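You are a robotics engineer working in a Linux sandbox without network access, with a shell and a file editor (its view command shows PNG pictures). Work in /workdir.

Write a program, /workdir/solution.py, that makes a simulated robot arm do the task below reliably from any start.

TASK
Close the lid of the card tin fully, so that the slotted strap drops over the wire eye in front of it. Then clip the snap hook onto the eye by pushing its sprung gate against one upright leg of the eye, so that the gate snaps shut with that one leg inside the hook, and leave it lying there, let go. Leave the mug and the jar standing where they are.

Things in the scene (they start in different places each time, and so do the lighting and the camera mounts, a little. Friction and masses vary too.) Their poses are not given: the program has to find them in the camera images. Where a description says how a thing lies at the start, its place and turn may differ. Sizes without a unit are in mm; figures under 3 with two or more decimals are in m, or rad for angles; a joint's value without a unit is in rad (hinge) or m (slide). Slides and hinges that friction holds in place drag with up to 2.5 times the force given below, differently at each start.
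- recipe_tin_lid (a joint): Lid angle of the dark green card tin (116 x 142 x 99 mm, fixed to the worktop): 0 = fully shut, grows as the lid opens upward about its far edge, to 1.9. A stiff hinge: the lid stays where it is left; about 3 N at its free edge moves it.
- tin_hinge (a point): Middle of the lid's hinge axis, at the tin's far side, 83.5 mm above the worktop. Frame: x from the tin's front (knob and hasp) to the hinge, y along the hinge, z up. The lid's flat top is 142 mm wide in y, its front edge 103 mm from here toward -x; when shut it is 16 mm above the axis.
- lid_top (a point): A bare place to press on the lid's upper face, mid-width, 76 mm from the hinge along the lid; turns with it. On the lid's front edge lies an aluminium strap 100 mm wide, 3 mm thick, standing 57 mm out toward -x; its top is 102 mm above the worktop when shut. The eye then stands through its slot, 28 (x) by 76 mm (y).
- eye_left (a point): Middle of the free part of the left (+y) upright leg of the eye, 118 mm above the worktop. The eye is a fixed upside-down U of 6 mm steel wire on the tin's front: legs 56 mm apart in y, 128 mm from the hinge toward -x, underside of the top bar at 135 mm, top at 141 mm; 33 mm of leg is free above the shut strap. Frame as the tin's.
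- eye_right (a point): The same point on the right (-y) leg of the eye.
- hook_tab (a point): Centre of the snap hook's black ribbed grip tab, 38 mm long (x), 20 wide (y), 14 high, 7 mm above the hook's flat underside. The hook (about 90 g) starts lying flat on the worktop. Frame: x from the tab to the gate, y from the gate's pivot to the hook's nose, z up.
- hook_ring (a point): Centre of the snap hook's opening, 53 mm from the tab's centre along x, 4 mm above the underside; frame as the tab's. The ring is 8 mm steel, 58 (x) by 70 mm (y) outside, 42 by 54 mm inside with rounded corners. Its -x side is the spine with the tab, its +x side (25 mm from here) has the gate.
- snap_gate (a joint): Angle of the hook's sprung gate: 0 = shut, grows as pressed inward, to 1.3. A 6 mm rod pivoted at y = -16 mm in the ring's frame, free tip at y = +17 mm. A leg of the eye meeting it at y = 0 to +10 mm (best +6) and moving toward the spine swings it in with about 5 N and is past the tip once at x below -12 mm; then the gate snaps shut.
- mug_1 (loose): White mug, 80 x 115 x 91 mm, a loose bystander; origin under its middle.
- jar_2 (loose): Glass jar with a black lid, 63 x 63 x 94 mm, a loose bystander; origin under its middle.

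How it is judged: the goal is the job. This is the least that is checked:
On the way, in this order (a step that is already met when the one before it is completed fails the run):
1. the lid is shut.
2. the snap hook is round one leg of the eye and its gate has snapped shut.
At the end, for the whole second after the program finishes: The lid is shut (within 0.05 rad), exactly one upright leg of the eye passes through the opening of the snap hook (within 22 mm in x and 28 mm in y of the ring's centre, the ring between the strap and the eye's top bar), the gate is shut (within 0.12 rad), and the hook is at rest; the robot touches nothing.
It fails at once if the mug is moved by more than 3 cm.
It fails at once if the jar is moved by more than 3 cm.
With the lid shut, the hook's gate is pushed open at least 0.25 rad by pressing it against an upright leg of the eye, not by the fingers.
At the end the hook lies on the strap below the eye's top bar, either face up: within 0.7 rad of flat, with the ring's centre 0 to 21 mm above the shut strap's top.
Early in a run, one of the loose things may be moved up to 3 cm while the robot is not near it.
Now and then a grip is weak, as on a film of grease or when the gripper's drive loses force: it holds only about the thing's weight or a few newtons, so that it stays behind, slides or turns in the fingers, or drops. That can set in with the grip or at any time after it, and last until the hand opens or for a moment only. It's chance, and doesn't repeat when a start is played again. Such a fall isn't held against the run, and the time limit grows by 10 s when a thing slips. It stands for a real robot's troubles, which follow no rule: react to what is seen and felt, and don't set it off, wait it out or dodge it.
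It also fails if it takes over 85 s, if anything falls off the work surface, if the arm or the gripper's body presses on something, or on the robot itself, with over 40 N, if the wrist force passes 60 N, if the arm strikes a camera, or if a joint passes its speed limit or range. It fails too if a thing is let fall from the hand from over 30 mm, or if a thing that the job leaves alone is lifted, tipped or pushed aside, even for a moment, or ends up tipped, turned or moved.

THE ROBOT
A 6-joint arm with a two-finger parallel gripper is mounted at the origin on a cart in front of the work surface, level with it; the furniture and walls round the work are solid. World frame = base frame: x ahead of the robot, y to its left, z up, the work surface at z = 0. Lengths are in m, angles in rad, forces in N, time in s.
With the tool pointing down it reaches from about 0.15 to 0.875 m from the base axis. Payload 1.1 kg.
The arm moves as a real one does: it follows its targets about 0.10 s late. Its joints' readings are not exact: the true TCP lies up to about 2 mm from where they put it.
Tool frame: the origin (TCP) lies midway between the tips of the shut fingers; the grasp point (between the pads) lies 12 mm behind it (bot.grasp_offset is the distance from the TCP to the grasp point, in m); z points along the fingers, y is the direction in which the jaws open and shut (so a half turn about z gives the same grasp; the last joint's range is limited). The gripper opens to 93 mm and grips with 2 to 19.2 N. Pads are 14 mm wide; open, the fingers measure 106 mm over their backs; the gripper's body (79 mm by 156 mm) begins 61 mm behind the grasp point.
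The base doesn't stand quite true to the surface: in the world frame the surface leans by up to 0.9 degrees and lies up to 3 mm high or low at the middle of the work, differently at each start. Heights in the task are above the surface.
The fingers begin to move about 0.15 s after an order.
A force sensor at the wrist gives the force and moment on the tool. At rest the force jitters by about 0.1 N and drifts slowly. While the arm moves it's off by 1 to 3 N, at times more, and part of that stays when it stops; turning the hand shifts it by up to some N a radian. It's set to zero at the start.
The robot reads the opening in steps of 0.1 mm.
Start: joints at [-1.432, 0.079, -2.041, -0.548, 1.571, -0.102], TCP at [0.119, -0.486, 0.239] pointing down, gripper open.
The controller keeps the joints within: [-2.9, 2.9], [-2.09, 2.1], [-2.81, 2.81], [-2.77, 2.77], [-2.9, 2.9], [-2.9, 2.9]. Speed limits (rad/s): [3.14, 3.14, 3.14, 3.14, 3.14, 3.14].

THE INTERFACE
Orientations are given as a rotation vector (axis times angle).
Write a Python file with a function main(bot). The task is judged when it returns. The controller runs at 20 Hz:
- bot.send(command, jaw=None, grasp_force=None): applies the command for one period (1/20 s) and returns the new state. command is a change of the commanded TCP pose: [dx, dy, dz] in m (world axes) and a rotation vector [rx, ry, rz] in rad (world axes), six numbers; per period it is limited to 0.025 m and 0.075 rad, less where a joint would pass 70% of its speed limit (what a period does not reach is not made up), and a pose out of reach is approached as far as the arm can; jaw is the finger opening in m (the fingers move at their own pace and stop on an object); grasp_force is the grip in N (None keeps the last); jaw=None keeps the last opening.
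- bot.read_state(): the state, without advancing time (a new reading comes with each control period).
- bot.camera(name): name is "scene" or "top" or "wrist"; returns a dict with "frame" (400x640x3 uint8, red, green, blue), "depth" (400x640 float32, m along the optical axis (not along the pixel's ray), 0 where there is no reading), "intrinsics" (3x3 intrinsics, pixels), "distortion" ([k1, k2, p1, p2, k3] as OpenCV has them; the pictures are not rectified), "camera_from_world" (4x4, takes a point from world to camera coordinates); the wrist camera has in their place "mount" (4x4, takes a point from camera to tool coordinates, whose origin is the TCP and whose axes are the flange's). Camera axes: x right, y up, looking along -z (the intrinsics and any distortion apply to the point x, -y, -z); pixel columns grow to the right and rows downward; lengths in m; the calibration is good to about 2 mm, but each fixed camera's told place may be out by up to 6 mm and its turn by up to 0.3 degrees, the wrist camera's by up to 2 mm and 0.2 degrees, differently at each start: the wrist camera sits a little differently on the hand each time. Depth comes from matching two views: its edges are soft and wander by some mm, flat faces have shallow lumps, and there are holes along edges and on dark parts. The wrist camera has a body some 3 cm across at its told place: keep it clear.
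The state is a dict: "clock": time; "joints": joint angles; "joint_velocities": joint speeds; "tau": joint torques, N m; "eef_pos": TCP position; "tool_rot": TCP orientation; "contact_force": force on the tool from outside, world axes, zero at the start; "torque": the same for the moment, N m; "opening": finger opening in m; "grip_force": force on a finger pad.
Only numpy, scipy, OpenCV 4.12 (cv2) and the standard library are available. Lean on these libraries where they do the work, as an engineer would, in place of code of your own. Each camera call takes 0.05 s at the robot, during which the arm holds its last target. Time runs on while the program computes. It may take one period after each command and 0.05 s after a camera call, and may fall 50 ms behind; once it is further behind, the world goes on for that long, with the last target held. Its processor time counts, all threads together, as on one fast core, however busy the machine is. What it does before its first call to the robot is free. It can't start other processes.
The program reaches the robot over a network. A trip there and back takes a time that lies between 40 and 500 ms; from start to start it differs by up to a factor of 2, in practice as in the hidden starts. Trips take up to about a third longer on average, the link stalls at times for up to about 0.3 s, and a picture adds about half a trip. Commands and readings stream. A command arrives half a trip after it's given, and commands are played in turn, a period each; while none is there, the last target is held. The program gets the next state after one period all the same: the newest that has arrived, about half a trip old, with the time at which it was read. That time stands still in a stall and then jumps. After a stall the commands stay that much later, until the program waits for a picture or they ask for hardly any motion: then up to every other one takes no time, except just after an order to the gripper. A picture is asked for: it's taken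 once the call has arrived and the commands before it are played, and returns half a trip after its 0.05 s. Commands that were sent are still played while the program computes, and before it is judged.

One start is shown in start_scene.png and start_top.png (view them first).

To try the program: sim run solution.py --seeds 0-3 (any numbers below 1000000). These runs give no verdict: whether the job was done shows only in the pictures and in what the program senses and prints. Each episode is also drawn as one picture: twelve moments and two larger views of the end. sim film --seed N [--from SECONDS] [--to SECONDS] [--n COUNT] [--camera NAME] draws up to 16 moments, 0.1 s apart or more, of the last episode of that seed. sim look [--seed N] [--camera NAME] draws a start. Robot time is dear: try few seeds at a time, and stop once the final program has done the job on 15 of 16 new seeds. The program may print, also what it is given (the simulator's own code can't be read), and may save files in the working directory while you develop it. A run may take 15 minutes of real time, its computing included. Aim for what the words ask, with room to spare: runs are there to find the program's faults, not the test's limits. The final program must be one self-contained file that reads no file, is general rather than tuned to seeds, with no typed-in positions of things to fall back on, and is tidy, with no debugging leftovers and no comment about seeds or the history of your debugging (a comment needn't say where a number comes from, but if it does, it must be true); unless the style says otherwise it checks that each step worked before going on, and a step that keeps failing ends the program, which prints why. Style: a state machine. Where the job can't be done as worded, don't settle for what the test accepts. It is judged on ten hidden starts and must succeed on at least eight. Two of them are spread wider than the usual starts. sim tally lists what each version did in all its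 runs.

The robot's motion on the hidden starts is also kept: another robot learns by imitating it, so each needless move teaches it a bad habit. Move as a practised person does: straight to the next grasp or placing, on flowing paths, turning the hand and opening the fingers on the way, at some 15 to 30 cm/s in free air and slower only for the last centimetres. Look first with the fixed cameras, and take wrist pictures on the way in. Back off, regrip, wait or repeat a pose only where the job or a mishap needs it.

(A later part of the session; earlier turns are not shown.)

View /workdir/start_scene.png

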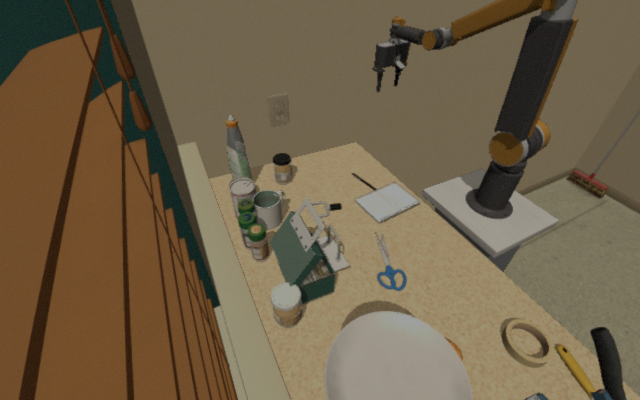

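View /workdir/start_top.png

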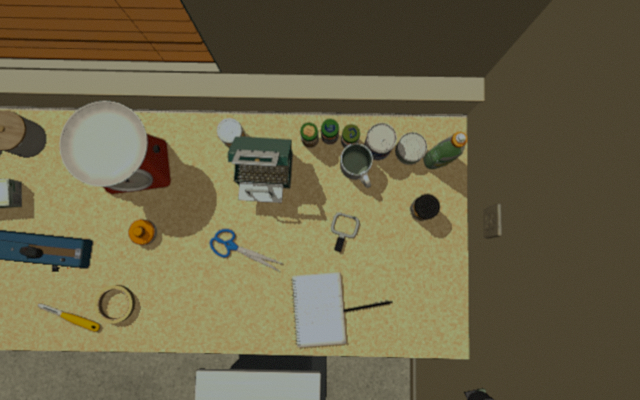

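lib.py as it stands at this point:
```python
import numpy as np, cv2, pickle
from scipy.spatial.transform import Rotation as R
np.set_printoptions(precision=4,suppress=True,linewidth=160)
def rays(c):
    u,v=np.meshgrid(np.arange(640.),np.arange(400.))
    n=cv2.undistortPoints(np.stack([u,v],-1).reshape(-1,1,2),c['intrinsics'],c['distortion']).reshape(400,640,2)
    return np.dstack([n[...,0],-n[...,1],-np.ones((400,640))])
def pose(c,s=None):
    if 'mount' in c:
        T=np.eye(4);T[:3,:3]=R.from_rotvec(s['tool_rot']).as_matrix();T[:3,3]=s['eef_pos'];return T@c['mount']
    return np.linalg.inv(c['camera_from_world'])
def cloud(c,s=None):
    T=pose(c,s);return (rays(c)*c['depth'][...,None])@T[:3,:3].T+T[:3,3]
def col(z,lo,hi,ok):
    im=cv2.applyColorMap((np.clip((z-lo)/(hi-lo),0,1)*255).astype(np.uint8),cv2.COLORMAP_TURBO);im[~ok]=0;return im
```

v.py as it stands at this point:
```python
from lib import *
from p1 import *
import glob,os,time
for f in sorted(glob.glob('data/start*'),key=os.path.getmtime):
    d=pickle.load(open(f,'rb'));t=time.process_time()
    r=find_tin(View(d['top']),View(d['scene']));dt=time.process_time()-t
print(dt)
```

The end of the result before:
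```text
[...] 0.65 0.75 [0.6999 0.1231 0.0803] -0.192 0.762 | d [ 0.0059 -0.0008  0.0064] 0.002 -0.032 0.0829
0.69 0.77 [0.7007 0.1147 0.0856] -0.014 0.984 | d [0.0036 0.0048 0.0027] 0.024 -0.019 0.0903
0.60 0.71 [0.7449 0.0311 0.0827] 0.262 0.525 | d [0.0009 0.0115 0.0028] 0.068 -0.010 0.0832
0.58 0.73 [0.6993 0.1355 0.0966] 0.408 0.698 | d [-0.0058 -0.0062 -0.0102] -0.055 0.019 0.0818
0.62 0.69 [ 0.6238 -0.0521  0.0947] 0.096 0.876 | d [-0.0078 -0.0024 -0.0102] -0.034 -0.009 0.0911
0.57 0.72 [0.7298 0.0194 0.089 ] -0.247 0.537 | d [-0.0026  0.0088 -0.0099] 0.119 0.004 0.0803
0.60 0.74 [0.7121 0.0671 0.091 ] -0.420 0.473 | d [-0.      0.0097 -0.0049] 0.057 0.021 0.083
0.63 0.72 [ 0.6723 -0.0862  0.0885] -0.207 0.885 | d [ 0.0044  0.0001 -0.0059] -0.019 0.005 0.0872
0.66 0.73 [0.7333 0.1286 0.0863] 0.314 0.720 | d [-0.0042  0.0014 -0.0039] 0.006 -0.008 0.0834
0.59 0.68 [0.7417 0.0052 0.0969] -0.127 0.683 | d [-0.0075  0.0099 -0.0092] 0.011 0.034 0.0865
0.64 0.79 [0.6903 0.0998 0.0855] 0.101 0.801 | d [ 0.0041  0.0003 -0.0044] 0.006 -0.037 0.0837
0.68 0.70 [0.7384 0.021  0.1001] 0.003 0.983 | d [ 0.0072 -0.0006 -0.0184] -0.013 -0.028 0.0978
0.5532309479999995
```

```bash
cd /workdir; sed -i '/^    print(.%.2f %.2f/d' p1.py; cat > p2.py <<'E'


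def rounded_box(centre, half, radius, step):
    """Points along a rounded rectangle and their outward normals."""
    points, normals = [], []
    inner = np.array(half) - radius
    corners = inner * np.array([[1, 1], [-1, 1], [-1, -1], [1, -1]])
    for k, corner in enumerate(corners):
        count = int(round(radius * np.pi / 2 / step))
        for angle in (k + (np.arange(count) + 0.5) / max(count, 1)) * np.pi / 2:
            normals.append([np.cos(angle), np.sin(angle)])
            points.append(corner + radius * np.array(normals[-1]))
        side = corners[(k + 1) % 4] - corner
        normal = np.array([np.cos((k + 1) * np.pi / 2), np.sin((k + 1) * np.pi / 2)])
        count = int(round(np.linalg.norm(side) / step))
        for share in (np.arange(count) + 0.5) / count:
            normals.append(normal)
            points.append(corner + share * side + radius * normal)
    return np.array(points) + centre, np.array(normals)

def edge_field(image, blur, floor):
    """Edge direction as a doubled angle, of length near 1 on any clear edge."""
    log = cv2.GaussianBlur(np.log(image.astype(np.float32) + 12), (0, 0), blur)
    gx = cv2.Sobel(log, cv2.CV_32F, 1, 0, scale=1 / 8)
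    gy = cv2.Sobel(log, cv2.CV_32F, 0, 1, scale=1 / 8)
    xx, yy, xy = (gx * gx).sum(2), (gy * gy).sum(2), (gx * gy).sum(2)
    return np.dstack([xx - yy, 2 * xy]) / (xx + yy + floor ** 2)[..., None]
E
cat > v.py <<'E'
from lib import *
exec(open('p1.py').read()+open('p2.py').read())
import glob,os,time
def find_hook(top,worktop):
    cell=.0025
    xs=np.arange(*WORK_X,cell);ys=np.arange(*WORK_Y,cell)
    im=top.resample(top.rgb,apply(worktop,grid(xs,ys)+[0,0,.006]))
    g=np.log(im.astype(np.float32)+12)
    blue=g[...,2]-(g[...,0]+g[...,1])/2
    lum=g.mean(2)
    best=[]
    sp=np.arange(-26,27)*cell
    for a in np.arange(0,6.283,.1309):
        p=apply(frame([0,0,0],[0,0,-a]),grid(sp,sp))+[-.02,0,0]
        q=abs(p[...,:2])-[.025-.012,.031-.012]
        dr=abs(np.linalg.norm(np.maximum(q,0),axis=-1)+np.minimum(q.max(-1),0)-.012)
        dt=(abs(p[...,:2]+[.053,0])-[.019,.01]).max(-1)
        ring=np.clip((.004-dr)/cell+.5,0,1);tab=np.clip(-dt/cell+.5,0,1)
        m1=((dr<.012)&(dt>.003)).astype(np.float32);m2=((dt<.008)&(dr>.005)).astype(np.float32)
        s1=cv2.matchTemplate(blue,ring.astype(np.float32),cv2.TM_CCOEFF_NORMED,mask=m1)
        s2=cv2.matchTemplate(-lum,tab.astype(np.float32),cv2.TM_CCOEFF_NORMED,mask=m2)
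        s=np.nan_to_num(s1+s2,posinf=0);_,v,_,l=cv2.minMaxLoc(s)
        best.append((v,xs[l[0]+26]+.02*np.cos(a),ys[l[1]+26]+.02*np.sin(a),a,s1[l[1],l[0]]))
    return np.array(max(best))
if __name__=='__main__':
  for f in sorted(glob.glob('data/start*'),key=os.path.getmtime):
    d=pickle.load(open(f,'rb'));t=time.process_time()
    top=View(d['top']);print(find_hook(top,find_worktop(top.cloud())),time.process_time()-t)
E
python3 v.py
```

```text
[ 1.8334  0.4698 -0.2875  0.5236  0.8891] 3.332975559
[ 1.757   0.5673 -0.2699  0.1309  0.9077] 3.155143069
[ 1.7825  0.5335 -0.2723  0.3927  0.9362] 3.1366302270000013
[ 1.867   0.6018 -0.1548  0.2618  0.9384] 3.1960671079999994
[ 1.7183  0.5148 -0.1775  0.5236  0.8792] 3.3353864809999987
[ 1.812   0.4548 -0.2525  0.5236  0.8673] 3.3009163410000006
[ 1.782   0.5034 -0.2397  5.6287  0.8903] 3.097321328000003
[ 1.7889  0.5748 -0.1849  0.1309  0.869 ] 3.223930143999997
[ 1.8434  0.4843 -0.2077  6.0214  0.9266] 3.249027754
[ 1.8405  0.5773 -0.235   5.7596  0.8858] 3.1635921460000027
[ 1.8546  0.6223 -0.1051  6.1523  0.9197] 3.231444805999999
[ 1.7549  0.4698 -0.3475  5.7596  0.9061] 3.1952232179999953
[ 1.8554  0.5598 -0.3426  6.1523  0.9112] 3.1996251600000036
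[ 1.7745  0.5075 -0.3825  0.      0.8816] 3.102571509999997
[ 1.8338  0.5559 -0.1903  0.6545  0.885 ] 3.409866964999999
[ 1.8078  0.5073 -0.2374  0.1309  0.8697] 3.5085312329999994
```

```bash
cd /workdir; cp v.py hk.py; cat > p3.py <<'E'


PERIOD = 0.05
ACCELERATION = 0.7
TURN_ARM = 0.2      # a radian of wrist turn counts as this much path
DOWN = np.diag([1.0, -1.0, -1.0, 1.0])


def rounded_path(corners, speeds, radius):
    """Dense (x, y, z, yaw) samples through blended corners, and a speed cap for each."""
    scale = np.array([1, 1, 1, TURN_ARM])
    corners = np.array(corners) * scale
    legs = np.diff(corners, axis=0)
    lengths = np.linalg.norm(legs, axis=1) + 1e-9
    share = np.linspace(0, 1, 40)[:, None]
    points, caps, start = [], [], corners[0]
    for k, speed in enumerate(speeds):
        corner = corners[k + 1]
        last = k + 1 == len(speeds)
        cut = 0.0 if last else min(radius, 0.5 * lengths[k], 0.5 * lengths[k + 1])
        entry = corner - legs[k] / lengths[k] * cut
        points.append(start + share * (entry - start))
        caps.append(np.full(len(share), speed))
        if not last:
            start = corner + legs[k + 1] / lengths[k + 1] * cut
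            points.append((1 - share) ** 2 * entry + 2 * share * (1 - share) * corner
                          + share ** 2 * start)
            bend = np.linalg.norm(legs[k + 1] / lengths[k + 1] - legs[k] / lengths[k])
            turning = np.sqrt(2 * ACCELERATION * cut / (bend + 1e-6)) + 0.01
            caps.append(np.minimum(np.linspace(speed, speeds[k + 1], len(share)), turning))
    points, caps = np.vstack(points), np.concatenate(caps)
    along = np.r_[0, np.cumsum(np.linalg.norm(np.diff(points, axis=0), axis=1))]
    even = np.linspace(0, along[-1], int(along[-1] / 0.0005) + 3)
    points = np.column_stack([np.interp(even, along, column) for column in points.T])
    return points / scale, np.interp(even, along, caps), even


def trajectory(corners, speeds, radius):
    """One (x, y, z, yaw) per period, from rest to rest."""
    points, caps, along = rounded_path(corners, speeds, radius)
    caps[[0, -1]] = 0
    gain = 2 * ACCELERATION * along
    rising = np.minimum.accumulate(caps ** 2 - gain) + gain
    falling = np.minimum.accumulate((caps ** 2 + gain)[::-1])[::-1] - gain
    speed = np.sqrt(np.maximum(np.minimum(rising, falling), 0))
    times = np.r_[0, np.cumsum(2 * np.diff(along) / (speed[1:] + speed[:-1] + 1e-9))]
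    ticks = np.linspace(0, times[-1], int(np.ceil(times[-1] / PERIOD)) + 2)[1:]
    return np.column_stack([np.interp(ticks, times, column) for column in points.T])


class Arm:
    """The robot with its tool pointing down; a place is (x, y, z, yaw)."""

    def __init__(self, bot):
        self.bot = bot
        self.state = bot.read_state()
        self.target = np.r_[self.state["eef_pos"], heading(self.tool())]

    def tool(self):
        return frame(self.state["eef_pos"], self.state["tool_rot"])

    def step(self, place=None, jaw=None, grip=None):
        place = self.target if place is None else np.array(place)
        change = place - self.target
        self.state = self.bot.send([*change[:3], 0, 0, change[3]], jaw, grip)
        self.target = place

    def move(self, places, speeds, radius=0.04, jaw=None, stop=None):
        """Flow through the places; True if stop() ended the move early."""
        for place in trajectory([self.target, *places], speeds, radius):
            self.step(place, jaw)
            jaw = None
            if stop is not None and stop():
                return True
        return False

    def look(self, name):
        shot = self.bot.camera(name)
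        self.state = self.bot.read_state()
        return View(shot, self.tool() if name == "wrist" else None)
E
cat > rec.py <<'E'

import pickle, os
class Rec:
    def __init__(s,bot): s.bot=bot; s.log=[]; s.pics=[]; s.grasp_offset=bot.grasp_offset; s.sum=np.zeros(6)
    def read_state(s): return s.bot.read_state()
    def send(s,c,jaw=None,grasp_force=None):
        st=s.bot.send(c,jaw,grasp_force); s.sum=s.sum+np.array(c); s.log.append((s.sum,jaw,st)); return st
    def camera(s,n):
        c=s.bot.camera(n); s.pics.append((n,c,s.bot.read_state(),len(s.log))); return c
_main=main
def main(bot):
    np.set_printoptions(precision=4,suppress=True,linewidth=160)
    r=Rec(bot)
    try: _main(r)
    finally:
        name='data/run_%d.pkl'%(r.pics[0][1]['camera_from_world'][0,3]*-1e6 if r.pics else 0)
        pickle.dump((r.pics,r.log),open(name,'wb')); print(name)
E
cat > ex.py <<'E'
def main(bot):
    arm=Arm(bot)
    top=arm.look('top');scene=arm.look('scene')
    hinge,angle,wt=find_tin(top,scene);h=find_hook(top,wt);print(hinge[:3,3],heading(hinge),angle,h)
    yaw=heading(hinge)
    def T(x,y,z): return np.r_[apply(hinge,[x,y,z]),yaw]
    def L(a,r=.085,up=0): return np.r_[apply(hinge@frame([0,0,0],[0,a,0]),[-r,0,LID_FACE+up]),yaw]
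    a=L(angle,up=.025);b=a+[0,0,.05,0]
    arm.move([b,a],[.3,.15],jaw=0)
    arm.look('wrist')
    an=np.linspace(angle,.12,6)
    arm.move([L(x) for x in an],[.07]*6)
    f0=0
    arm.move([L(-.1)],[.008],stop=lambda:arm.state['contact_force'][2]>20)
    for i in range(15):arm.step()
    arm.move([L(0,up=.05),T(-.18,0,.095)],[.15,.2],jaw=.05)
    arm.look('wrist');
    for i in range(8):arm.step()
    arm.look('wrist')
    hy=(h[3]+np.pi)%(2*np.pi)-np.pi
    def H(x,y,z): return np.r_[apply(wt@frame([h[1],h[2],0],[0,0,hy]),[x,y,z]),hy]
    arm.move([H(-.053,0,.17),H(-.053,0,.06)],[.3,.2])
    arm.look('wrist');
    arm.move([H(-.053,0,.025)],[.1])
    for i in range(8):arm.step()
    arm.look('wrist');arm.look('top');arm.look('scene')
E
(cat p1.py p2.py p3.py; sed -n '/^def find_hook/,/return np.array/p' hk.py; cat ex.py rec.py) > t.py; sim run t.py --seeds 2
```

```text
seed 2: ran (16.36 s, 0.82 s of it while the program computed)
  peaks (forces smoothed over 0.04 s; joint_speed as a share of its limit): {'wrist_N': 32.53, 'joint_speed': 0.34}
  printed:
    [0.7372 0.0184 0.0822] -0.2712158158088581 0.5688706939410432 [ 1.8334  0.4698 -0.2875  0.5236  0.8891]
    data/run_133213.pkl
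seed 2 drawn, picture: /workdir/pics/film_19_2.png
1 run
```

View /workdir/pics/film_19_2.png

```bash
cd /workdir; cat > v.py <<'E'
from lib import *
import sys
pics,log=pickle.load(open(sys.argv[1],'rb'))
o=[]
for n,c,s,k in pics:
    if n=='wrist':
        P=cloud(c,s);print(k,s['clock'],s['eef_pos'])
        o.append(np.hstack([c['frame'][...,::-1],col(P[...,2],-.01,.16,c['depth']>0)]))
cv2.imwrite('m.png',np.vstack(o))
p0=pics[0][2]['eef_pos']
for i,(c,j,s) in enumerate(log):
    if i%2==0: print(i,'%.2f'%s['clock'],(p0+c[:3])*1000//.1/10,(s['eef_pos']-p0-c[:3])*1000//.1/10,s['contact_force'].round(1),s['torque'].round(3),round(s['opening'],4))
E
python3 v.py data/run_133213.pkl
```

View /workdir/m.png

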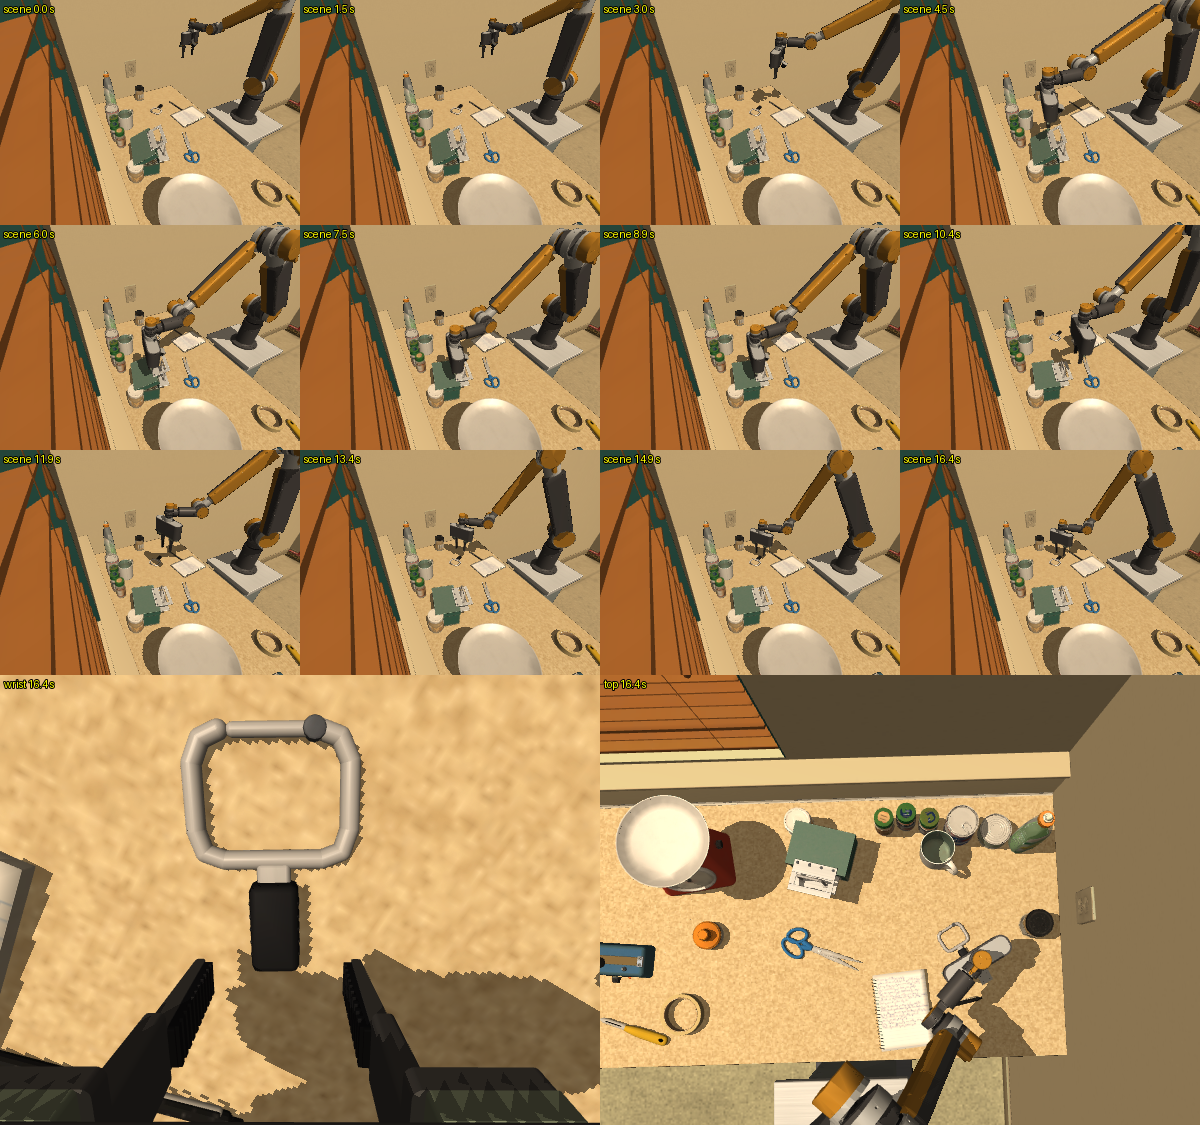

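```text
69 5.1417 [0.6897 0.0317 0.1642]
157 9.8417 [0.5642 0.0664 0.1779]
165 10.5 [0.5638 0.0662 0.1779]
214 13.25 [ 0.4231 -0.3162  0.0602]
233 14.4917 [ 0.4235 -0.3146  0.0237]
0 1.37 [ 119.7 -484.4  237.8] [-0.7 -0.6  0. ] [-0.1 -0.1 -0. ] [-0.005  0.008 -0.   ] 0.0931
2 1.48 [ 124.4 -480.2  237.6] [-5.4 -4.9  0.2] [-0.1 -0.1 -0.1] [-0.001 -0.002 -0.002] 0.0931
4 1.57 [ 133.9 -471.6  237.2] [-14.6 -13.3   0.8] [-0.4 -0.2  0.1] [-0.015  0.018 -0.002] 0.0931
6 1.68 [ 148.  -458.8  236.5] [-25.7 -23.7   1.7] [-0.4 -0.5 -0.1] [-0.023  0.025 -0.001] 0.0811
8 1.76 [ 166.9 -441.7  235.7] [-38.6 -35.3   2.1] [ 0.1 -1.5 -0.3] [-0.026  0.021 -0.001] 0.0586
10 1.87 [ 187.7 -422.9  234.8] [-47.  -43.2   2.6] [-0.2 -0.9  0. ] [-0.021  0.027  0.004] 0.0267
12 1.96 [ 208.5 -404.   233.9] [-53.3 -49.    2.9] [-1.2 -0.6  0.4] [-0.024  0.023  0.001] 0.005
14 2.08 [ 229.3 -385.2  232.9] [-51.1 -47.1   3. ] [ 0.6 -0.3 -1. ] [-0.003  0.001 -0.001] 0.0005
16 2.16 [ 250.1 -366.3  232. ] [-54.5 -50.3   3.3] [-0.   0.3  0.1] [-0.002 -0.006  0.005] 0.0005
18 2.27 [ 270.9 -347.5  231.1] [-52.7 -48.7   3.3] [ 0.9 -0.4 -0.4] [ 0.005 -0.002  0.004] 0.0005
20 2.37 [ 291.7 -328.6  230.2] [-52.7 -48.6   3.3] [-0.7  0.6  0.3] [ 0.    -0.004  0.001] 0.0005
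22 2.48 [ 312.6 -309.8  229.3] [-51.  -47.1   3.3] [-0.9 -0.5 -0.2] [ 0.013 -0.007 -0.011] 0.0005
24 2.56 [ 333.4 -290.9  228.3] [-54.5 -50.2   3.4] [-0.  -0.2  0.9] [-0.004  0.006  0.004] 0.0005
26 2.67 [ 354.2 -272.   227.4] [-52.9 -48.6   3.7] [-1.2  0.1 -0.8] [-0.009 -0.013 -0.004] 0.0005
28 2.77 [ 375.  -253.2  226.5] [-53.3 -48.1   3.8] [-0.2  1.5 -1.7] [ 0.009 -0.002 -0.   ] 0.0005
30 2.88 [ 395.8 -234.3  225.6] [-51.9 -46.3   3.5] [-0.7  0.5 -0.4] [ 0.007 -0.007 -0.002] 0.0005
32 2.96 [ 416.6 -215.5  224.7] [-55.5 -49.4   3.7] [-0.3 -0.6  0.3] [ 0.011 -0.009 -0.001] 0.0005
34 3.05 [ 437.4 -196.6  223.7] [-57.3 -51.1   3.8] [ 0.1 -1.3  0.3] [ 0.003 -0.007  0.003] 0.0005
36 3.17 [ 458.2 -177.8  222.8] [-52.2 -46.4   3.6] [ 0.3 -0.7  0.2] [ 0.001 -0.007  0.007] 0.0005
38 3.27 [ 479.1 -158.9  221.9] [-52.2 -46.4   3.7] [ 0.   0.1 -1.1] [ 0.009 -0.005  0.007] 0.0005
40 3.37 [ 499.9 -140.1  221. ] [-54.  -48.    3.8] [-0.4 -0.8  0.4] [0.014 0.007 0.006] 0.0005
42 3.47 [ 520.7 -121.2  220.1] [-54.  -48.1   3.9] [-1.3  0.4  0.4] [ 0.008 -0.003 -0.   ] 0.0005
44 3.54 [ 541.5 -102.4  219.1] [-59.  -52.9   4.3] [1.8 0.9 0.3] [ 0.001 -0.019 -0.001] 0.0005
46 3.67 [562.3 -83.5 218.2] [-52.2 -46.7   4.1] [-0.7 -1.5  0.8] [ 0.022 -0.001  0.004] 0.0005
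48 3.77 [583.1 -64.6 217.3] [-52.2 -46.7   4.1] [-1.2  1.3  0.4] [ 0.011 -0.004  0.   ] 0.0005
50 3.86 [603.9 -45.8 216.4] [-57.  -50.8   4.2] [-0.2 -0.2  1.4] [ 0.002 -0.012 -0.007] 0.0005
52 3.96 [624.7 -26.9 215.5] [-59.  -52.7   4.5] [0.5 0.4 0.2] [-0.006 -0.001 -0.008] 0.0005
54 4.07 [645.4  -8.2 214.5] [-57.3 -51.3   4.6] [ 1.5 -0.4 -1.1] [-0.001 -0.006 -0.003] 0.0005
56 4.17 [662.7   7.5 213.8] [-52.1 -46.5   4.4] [-2.5  0.7  0.2] [ 0.008 -0.001 -0.001] 0.0005
58 4.27 [675.5  19.1 212.9] [-45.8 -40.8   4.5] [ 1.   0.6 -0.1] [ 0.007 -0.004  0.003] 0.0005
60 4.37 [685.6  28.2 205.4] [-36.3 -32.1  10.9] [-1.3  0.9 -0. ] [ 0.02  -0.027 -0.012] 0.0005
62 4.46 [689.4  31.6 190.3] [-25.3 -21.8  25. ] [-0.3  1.3  0.3] [ 0.033 -0.021 -0.007] 0.0005
64 4.58 [689.4  31.7 175.8] [-10.8  -8.8  36.8] [0.5 1.  0.9] [ 0.023 -0.029  0.   ] 0.0005
66 4.67 [689.4  31.7 165.9] [-3.1 -1.7 36.3] [0.4 0.8 1.5] [ 0.034 -0.042 -0.008] 0.0005
68 4.73 [689.4  31.7 162.6] [-1.1 -0.2 30.7] [1.2 0.3 1.3] [ 0.016 -0.027 -0.009] 0.0005
70 5.26 [687.9  32.1 160.1] [ 1.8 -0.6  4. ] [0.1 0.4 0.1] [ 0.005 -0.016 -0.008] 0.0005
72 5.35 [684.6  33.  154.7] [ 5.  -1.7  9.1] [-0.1  0.4  0.1] [ 0.    -0.009 -0.01 ] 0.0005
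74 5.42 [681.2  33.9 149.3] [ 8.  -2.7 13.8] [-0.1  0.8  0.5] [ 0.003 -0.019 -0.004] 0.0005
76 5.54 [677.9  34.9 143.9] [ 8.6 -3.6 14.6] [-0.7  0.4  0.5] [ 0.005 -0.014 -0.001] 0.0005
78 5.62 [674.1  35.9 138.7] [ 9.4 -4.4 14.9] [-0.   0.4  0.3] [-0.005 -0.004 -0.003] 0.0005
80 5.76 [670.3  37.  133.7] [ 9.8 -4.4 13.9] [-0.6 -1.3  7.3] [-0.22   0.202  0.008] 0.0005
82 5.82 [666.7  38.  128.4] [12.5 -5.  17.7] [-1.9 -1.1  7.9] [-0.218  0.432  0.009] 0.0005
84 5.96 [663.6  38.8 122.8] [10.4 -4.3 16.3] [-2.1 -0.5  6.4] [-0.196  0.318  0.015] 0.0005
86 6.05 [660.9  39.6 117.1] [10.  -4.2 17.8] [ 1.6 -0.9  4.6] [-0.273 -0.379 -0.002] 0.0005
88 6.13 [658.7  40.2 111.1] [ 9.6 -4.1 19.5] [ 4.  -1.6  3.1] [-0.307 -0.736  0.015] 0.0005
90 6.24 [657.7  40.5 108.3] [ 6.7 -3.2 15.2] [ 4.2 -1.8  3.1] [-0.298 -0.772  0.003] 0.0005
92 6.35 [657.6  40.5 107.9] [ 3.3 -2.1  8.4] [ 3.8 -0.6  3.4] [-0.327 -0.7   -0.002] 0.0005
94 6.44 [657.5  40.5 107.3] [ 1.2 -1.3  3.8] [ 3.7 -1.   3.4] [-0.284 -0.641 -0.011] 0.0005
96 6.56 [657.3  40.6 106.5] [ 0.3 -0.9  2.1] [ 3.1 -1.8  3.3] [-0.319 -0.549 -0.02 ] 0.0005
98 6.64 [657.2  40.6 105.7] [ 0.4 -1.   2.6] [ 2.2 -1.7  3.6] [-0.335 -0.454 -0.007] 0.0005
100 6.76 [657.   40.7 105. ] [ 0.4 -0.9  2.7] [ 2.6 -1.7  3.6] [-0.342 -0.412 -0.003] 0.0005
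102 6.82 [656.9  40.7 104.2] [ 0.4 -0.9  3. ] [ 2.7 -1.6  3.9] [-0.349 -0.404 -0.   ] 0.0005
104 6.93 [656.7  40.7 103.4] [ 0.4 -0.9  2.7] [ 2.1 -1.8  4.1] [-0.361 -0.367  0.004] 0.0005
106 7.03 [656.6  40.8 102.7] [ 0.4 -0.9  2.7] [ 1.8 -1.7  4. ] [-0.374 -0.333 -0.007] 0.0005
108 7.14 [656.4  40.8 101.9] [ 0.3 -0.9  2.6] [ 2.1 -1.8  4.2] [-0.372 -0.299 -0.002] 0.0005
110 7.23 [656.3  40.9 101.1] [ 0.5 -0.9  3. ] [-1.3 -2.1  7.6] [-0.413  0.218 -0.001] 0.0005
112 7.36 [656.1  40.9 100.3] [ 0.7 -0.9  3.7] [-3.9 -2.2 10.8] [-0.449  0.684 -0.001] 0.0005
114 7.45 [656.   40.9  99.6] [ 0.9 -1.   4.4] [-5.9 -2.4 13.4] [-0.489  1.086 -0.003] 0.0005
116 7.55 [655.9  41.   98.8] [ 1.1 -1.   5.1] [-8.2 -2.6 16.3] [-0.514  1.512  0.019] 0.0005
118 7.65 [655.7  41.   98. ] [ 1.3 -1.   5.8] [-10.7  -2.9  19.2] [-0.551  1.962  0.006] 0.0005
120 7.76 [655.6  41.   97.7] [ 1.4 -1.   6.2] [-13.4  -3.   22.2] [-0.565  2.443  0.01 ] 0.0005
122 7.85 [655.6  41.   97.7] [ 1.4 -1.   6.1] [-15.5  -3.1  24.9] [-0.587  2.853  0.024] 0.0005
124 7.94 [655.6  41.   97.7] [ 1.4 -1.   6.1] [-17.   -3.3  26.9] [-0.598  3.167  0.018] 0.0005
126 8.05 [655.6  41.   97.7] [ 1.5 -1.   6.1] [-17.4  -3.2  27.4] [-0.601  3.224  0.02 ] 0.0005
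128 8.15 [655.6  41.   97.7] [ 1.5 -1.   6.1] [-17.4  -3.2  27.4] [-0.603  3.235  0.017] 0.0005
130 8.25 [655.6  41.   97.7] [ 1.5 -1.   6.1] [-17.6  -3.2  27.4] [-0.601  3.232  0.019] 0.0005
132 8.36 [655.6  41.   97.7] [ 1.4 -1.   6. ] [-17.5  -3.2  27.4] [-0.6    3.236  0.025] 0.0005
134 8.42 [655.6  41.   97.7] [ 1.5 -1.   6.1] [-17.5  -3.2  27.4] [-0.6    3.237  0.026] 0.0005
136 8.55 [655.6  41.1 100.8] [ 1.5 -1.   2.9] [-17.5  -3.2  27.4] [-0.606  3.234  0.013] 0.0005
138 8.63 [655.5  41.1 110.4] [ 1.6 -1.  -6.6] [-17.5  -3.3  27.4] [-0.601  3.236  0.015] 0.0005
140 8.76 [655.4  41.1 124.5] [  1.6  -1.1 -20.6] [-10.9  -3.2  21.9] [-0.617  2.061  0.013] 0.0005
142 8.83 [652.1  42.  139.2] [  3.6  -2.7 -35. ] [ 0.1 -7.3  6. ] [-1.139 -0.054  0.01 ] 0.0105
144 8.95 [641.2  45.1 151.4] [ 10.6  -3.5 -41.3] [-0.9  0.3 -1.4] [ 0.022 -0.003  0.004] 0.0411
146 9.06 [625.2  49.5 157.8] [ 26.8  -7.7 -30.2] [ 0.7 -0.5  0.6] [-0.003 -0.046  0.002] 0.0491
148 9.16 [607.6  54.4 163.4] [ 39.7 -11.  -19.2] [ 0.9 -0.7 -0.3] [ 0.    -0.056 -0.001] 0.0499
150 9.22 [590.   59.3 168.9] [ 50.4 -14.  -18. ] [ 1.2  0.2 -1. ] [ 0.002 -0.041 -0.001] 0.0499
152 9.33 [575.4  63.4 173.5] [ 46.  -12.8 -15. ] [1.  0.2 0.1] [ 0.    -0.01   0.004] 0.05
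154 9.45 [566.6  65.8 176.3] [ 34.3  -9.5 -11.3] [0.7 0.5 0.3] [0.005 0.001 0.004] 0.05
156 9.53 [563.7  66.6 177.3] [23.2 -6.4 -7.6] [ 0.3  0.  -0.5] [ 0.01   0.014 -0.001] 0.05
158 9.92 [563.7  66.6 177.3] [ 0.1 -0.4  0.3] [-0.   0.2 -0.2] [ 0.011 -0.002 -0.004] 0.05
160 10.03 [563.7  66.6 177.3] [ 0.1 -0.4  0.3] [-0.   0.4 -0. ] [-0.007 -0.009 -0.003] 0.05
162 10.12 [563.7  66.6 177.3] [ 0.  -0.5  0.2] [ 0.1  0.2 -0.1] [ 0.007 -0.004  0.003] 0.05
164 10.24 [563.7  66.6 177.3] [ 0.  -0.5  0.2] [ 0.   0.3 -0.1] [ 0.001 -0.017 -0.012] 0.05
166 10.61 [562.7  63.8 177.2] [1.1 2.4 0.7] [ 0.1  0.2 -0.2] [ 0.012 -0.009  0.006] 0.05
168 10.68 [559.5  55.2 177. ] [ 4.2 10.9  0.9] [-0.   0.3 -0.3] [ 0.01  -0.017 -0.005] 0.05
170 10.79 [554.3  41.  176.7] [ 8.9 24.   1.1] [ 0.1  0.5 -0.1] [ 0.032 -0.016 -0.003] 0.05
172 10.90 [546.9  21.  176.2] [13.7 37.3  1.3] [0.2 0.7 1. ] [ 0.018 -0.02   0.005] 0.05
174 10.99 [537.8  -3.7 175.6] [18.8 51.1  1.6] [0.5 0.8 0.1] [ 0.048 -0.017  0.003] 0.05
176 11.09 [528.5 -29.  175.1] [21.9 59.2  1.8] [-0.8  1.1  0.5] [ 0.038 -0.016 -0.002] 0.05
178 11.19 [519.2 -54.3 174.5] [23.  61.9  2. ] [-0.4  0.6  1.1] [ 0.005 -0.011 -0.011] 0.05
180 11.28 [509.9 -79.7 173.9] [24.3 65.1  2.2] [-1.3  1.2  0.5] [ 0.011 -0.011 -0.01 ] 0.05
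182 11.41 [ 500.5 -105.   173.3] [22.4 59.8  2.1] [ 0.7 -0.1  0.9] [ 0.008 -0.013 -0.004] 0.05
184 11.51 [ 491.2 -130.3  172.7] [22.4 59.8  2.2] [-0.1  1.  -0.2] [ 0.005 -0.011  0.004] 0.05
186 11.57 [ 481.9 -155.6  172.2] [25.6 68.2  2.4] [ 0.7  0.3 -0.3] [ 0.01  -0.011 -0.004] 0.05
188 11.68 [ 472.6 -180.9  171.6] [26.1 69.7  2.4] [-1.   0.1 -1. ] [-0.014 -0.002 -0.008] 0.05
190 11.80 [ 463.3 -206.2  171. ] [25.4 67.9  2.4] [-0.9  0.6  0.9] [ 0.017 -0.021 -0.004] 0.05
192 11.90 [ 454.  -231.5  170.4] [25.6 68.3  2.4] [-0.5  0.4  1.1] [ 0.013 -0.018  0.006] 0.05
194 11.98 [ 444.7 -256.7  169.9] [27.1 72.4  2.9] [-0.7  1.2  1.2] [ 0.    -0.019 -0.002] 0.05
196 12.10 [ 436.8 -278.2  169.4] [23.4 64.8  2.8] [-0.4  1.2 -0.6] [-0.001 -0.008 -0.003] 0.05
198 12.20 [ 430.3 -295.7  166.7] [20.5 57.1  5. ] [ 0.7 -0.5  0.4] [ 0.015 -0.013  0.008] 0.05
200 12.30 [ 425.1 -309.8  155.2] [16.9 46.8 16.1] [ 0.  -0.1  0.3] [-0.019  0.004  0.01 ] 0.05
202 12.40 [ 423.1 -315.4  136.2] [11.4 32.1 34.2] [-0.4  1.3  1. ] [-0.009 -0.008  0.002] 0.05
204 12.49 [ 423.1 -315.5  116.8] [ 5.9 16.4 49.6] [ 0.1 -1.   0.5] [-0.012 -0.003 -0.011] 0.05
206 12.61 [ 423.2 -315.3   97.5] [ 1.7  1.9 54.2] [-0.4 -1.   0.6] [-0.033 -0.008  0.004] 0.05
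208 12.68 [ 423.4 -315.1   78.9] [ 0.3 -1.5 58.5] [-0.6  0.2  1.2] [-0.013  0.    -0.005] 0.05
210 12.80 [ 423.4 -314.9   65.8] [-0.1 -2.1 48.4] [-0.1  1.3  0.6] [ 0.01  -0.011 -0.006] 0.05
212 12.91 [ 423.5 -314.8   59.3] [-0.2 -2.2 34.1] [-0.8  1.  -0.3] [ 0.003 -0.01   0.001] 0.05
214 13.28 [ 423.5 -314.8   57.8] [-0.3 -1.5  2.3] [-0.3  0.7  0.1] [ 0.003 -0.014 -0.009] 0.05
216 13.40 [ 423.5 -314.7   52.2] [ 0.  -1.3  8. ] [-0.4  0.4  0.3] [ 0.009 -0.006 -0.001] 0.05
218 13.47 [ 423.6 -314.6   43.2] [ 0.1 -1.3 16.5] [-0.3  0.5  0.3] [ 0.02  -0.017 -0.004] 0.05
220 13.57 [ 423.6 -314.5   34.3] [ 0.4 -1.6 22.4] [-0.5  0.4  0. ] [ 0.006 -0.005 -0.005] 0.05
222 13.68 [ 423.7 -314.4   26.3] [ 0.3 -1.3 22.2] [0.2 0.3 0.2] [ 0.002 -0.011 -0.002] 0.05
224 13.80 [ 423.7 -314.4   23.5] [-0.1 -0.9 13.8] [-0.4  0.1  0.2] [ 0.016 -0.007 -0.002] 0.05
226 13.89 [ 423.7 -314.4   23.5] [-0.3 -0.5  5.8] [-0.6  0.8  0.2] [ 0.01  -0.004  0.004] 0.05
228 13.99 [ 423.7 -314.4   23.5] [-0.6 -0.2  0.6] [-0.6  0.6 -0.3] [ 0.011 -0.008 -0.009] 0.05
230 14.07 [ 423.7 -314.4   23.5] [-0.5 -0.3  0. ] [-0.3  0.5  0. ] [ 0.005 -0.012 -0.005] 0.05
232 14.18 [ 423.7 -314.4   23.5] [-0.3 -0.4  0.1] [-0.4  0.6  0. ] [ 0.018 -0.005 -0.008] 0.05
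```

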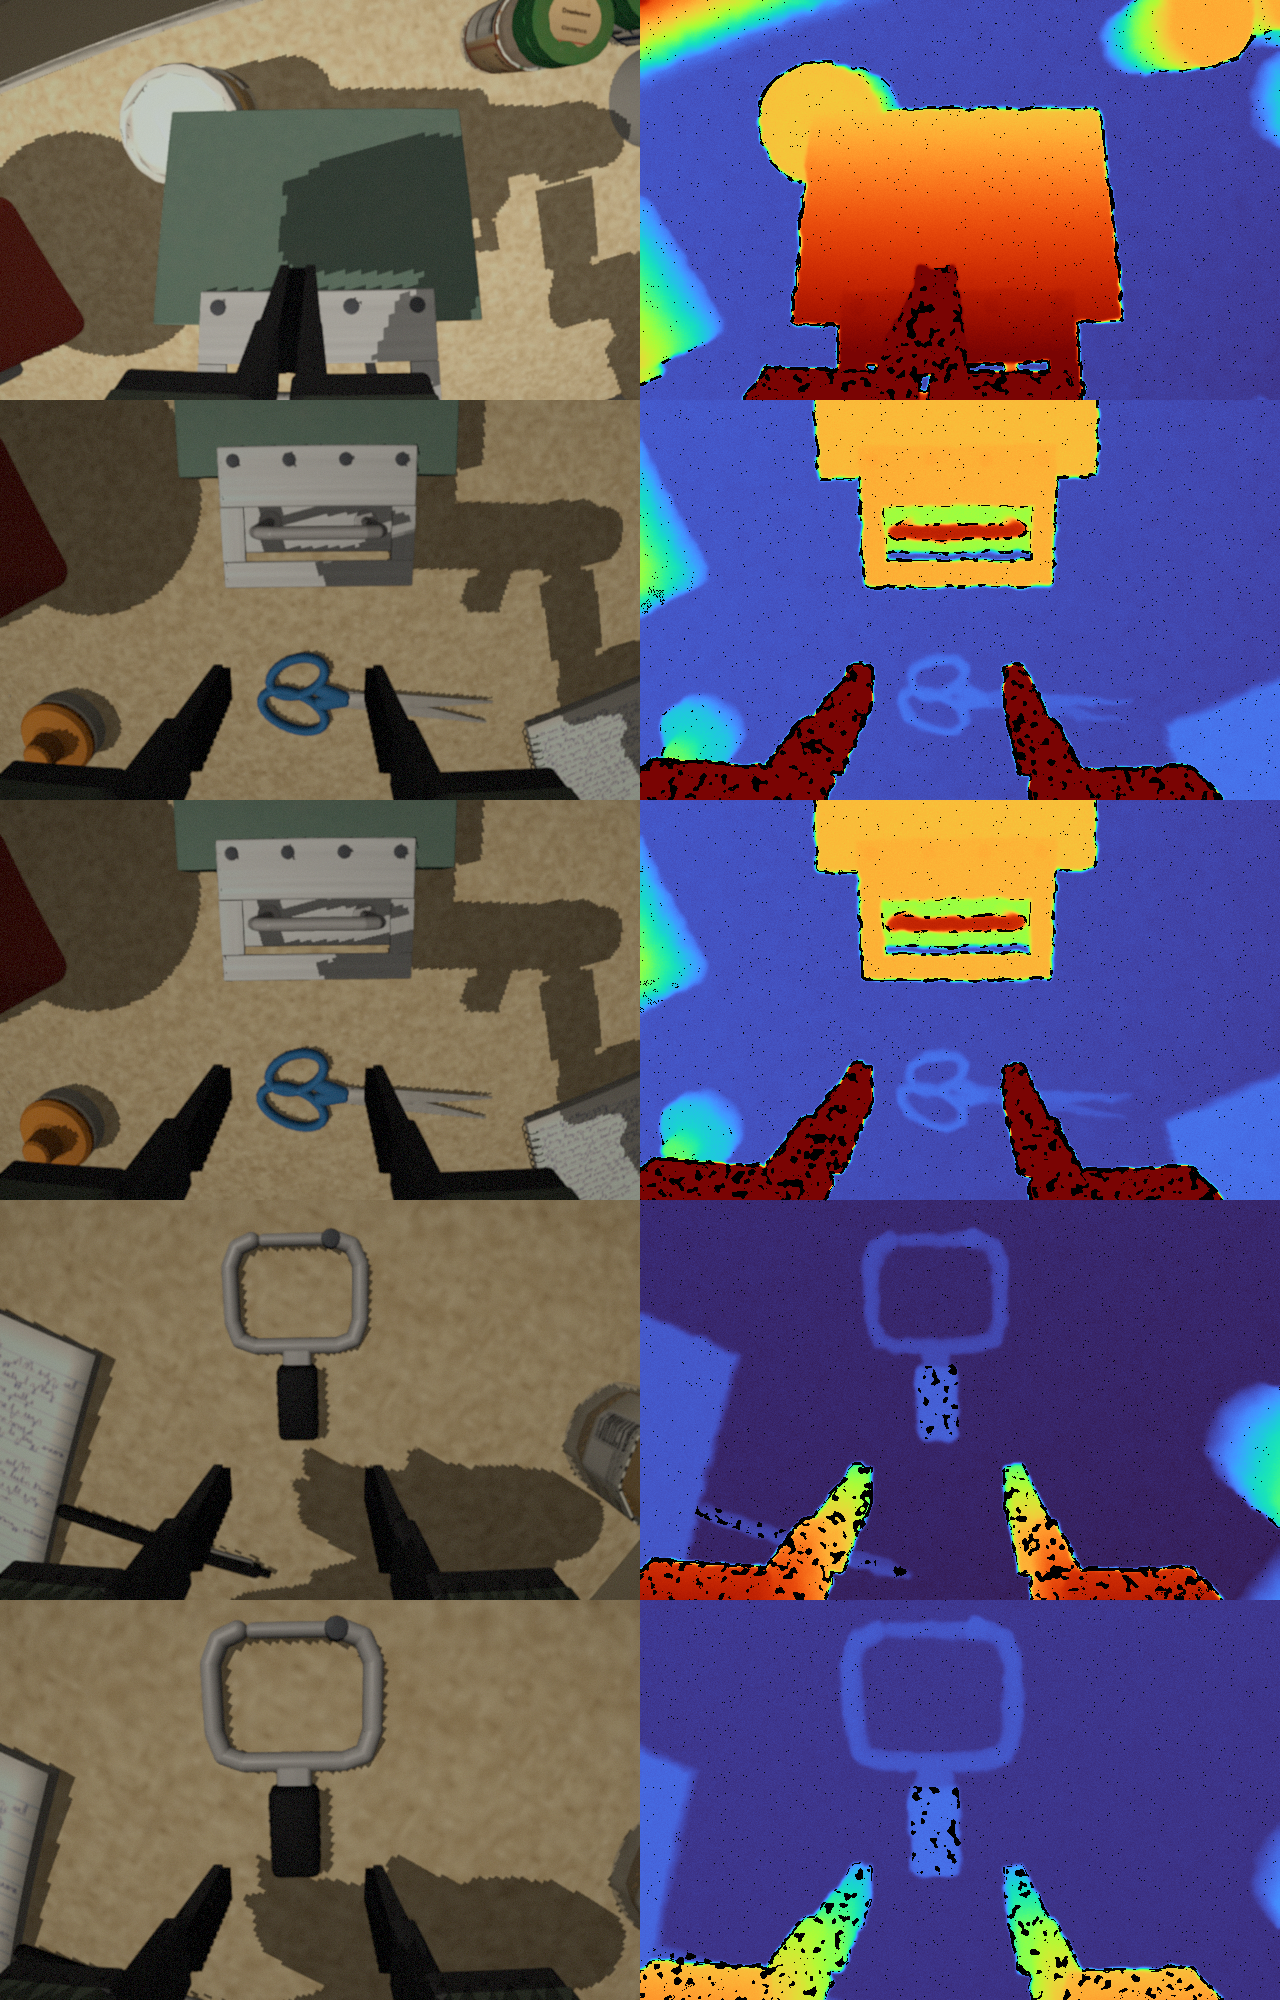

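```bash
cd /workdir; cat > v.py <<'E'
from lib import *
exec(open('p1.py').read())
pics,log=pickle.load(open('data/run_133213.pkl','rb'))
def V(i):
    n,c,s,k=pics[i];return View(c,frame(s['eef_pos'],s['tool_rot']) if n=='wrist' else None),frame(s['eef_pos'],s['tool_rot'])
v,T=V(6);P=apply(np.linalg.inv(T),v.cloud()).reshape(-1,3)
for z in np.arange(0,.1,.008):
    m=(abs(-P[:,2]-z-.004)<.004)&(abs(P[:,0])<.06)&(abs(P[:,1])<.1)&(P[:,1]<0)
    if m.sum()>10:print('%.3f'%z,m.sum(),np.percentile(P[m,0],[2,98]),np.percentile(P[m,1],[2,98]))
sp=np.arange(-.06,.06,.0002)
G=apply(T@frame([.053,0,.0237+.002-.004]),grid(sp,sp)*[1,-1,1])
a=v.resample(v.rgb,G)[...,::-1]*2;C=v.cloud();z=v.resample(C[...,2].astype('f4'),G);print(np.nanpercentile(z,[20,50,90,95,99]))
b=col(np.nan_to_num(z),-.005,.016,np.isfinite(z))
v,T=V(4);G=apply(T@frame([.06,0,.1779-.1038]),grid(sp,sp)*[1,-1,1])
c=v.resample(v.rgb,G)[...,::-1];z=v.resample(v.cloud()[...,2].astype('f4'),G);print(np.nanpercentile(z,[50,70,97,99]))
d=col(np.nan_to_num(z),.097,.112,np.isfinite(z))
o=np.vstack([np.hstack([a,b]),np.hstack([c,d])]);o[::50,::5]=255;o[::5,::50]=255
cv2.imwrite('m.png',o)
E
python3 v.py; sim film --seed 2 --from 15 --to 16 --n 1 --camera scene
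```

View /workdir/m.png

```text
0.000 275 [-0.0411  0.0056] [-0.0923 -0.0243]
0.008 418 [-0.0347  0.0058] [-0.0957 -0.0242]
0.016 456 [-0.0297  0.0056] [-0.088  -0.0243]
0.024 471 [-0.0227  0.006 ] [-0.0355 -0.0243]
0.032 540 [-0.0175  0.0055] [-0.0382 -0.0242]
0.040 844 [-0.0128  0.0085] [-0.0733 -0.0243]
0.048 1047 [-0.0099  0.0101] [-0.0362 -0.0267]
0.056 1117 [-0.0063  0.0101] [-0.0623 -0.0268]
0.064 934 [0.0005 0.0107] [-0.0558 -0.0269]
0.072 873 [0.0062 0.0173] [-0.0555 -0.0271]
0.080 3114 [0.0143 0.0181] [-0.0501 -0.0274]
0.088 201 [0.0164 0.0183] [-0.0471 -0.0325]
[-0.0017 -0.0012  0.0061  0.0073  0.0128]
[0.1023 0.105  0.1306 0.1435]
picture: /workdir/pics/part_0_2.png
```

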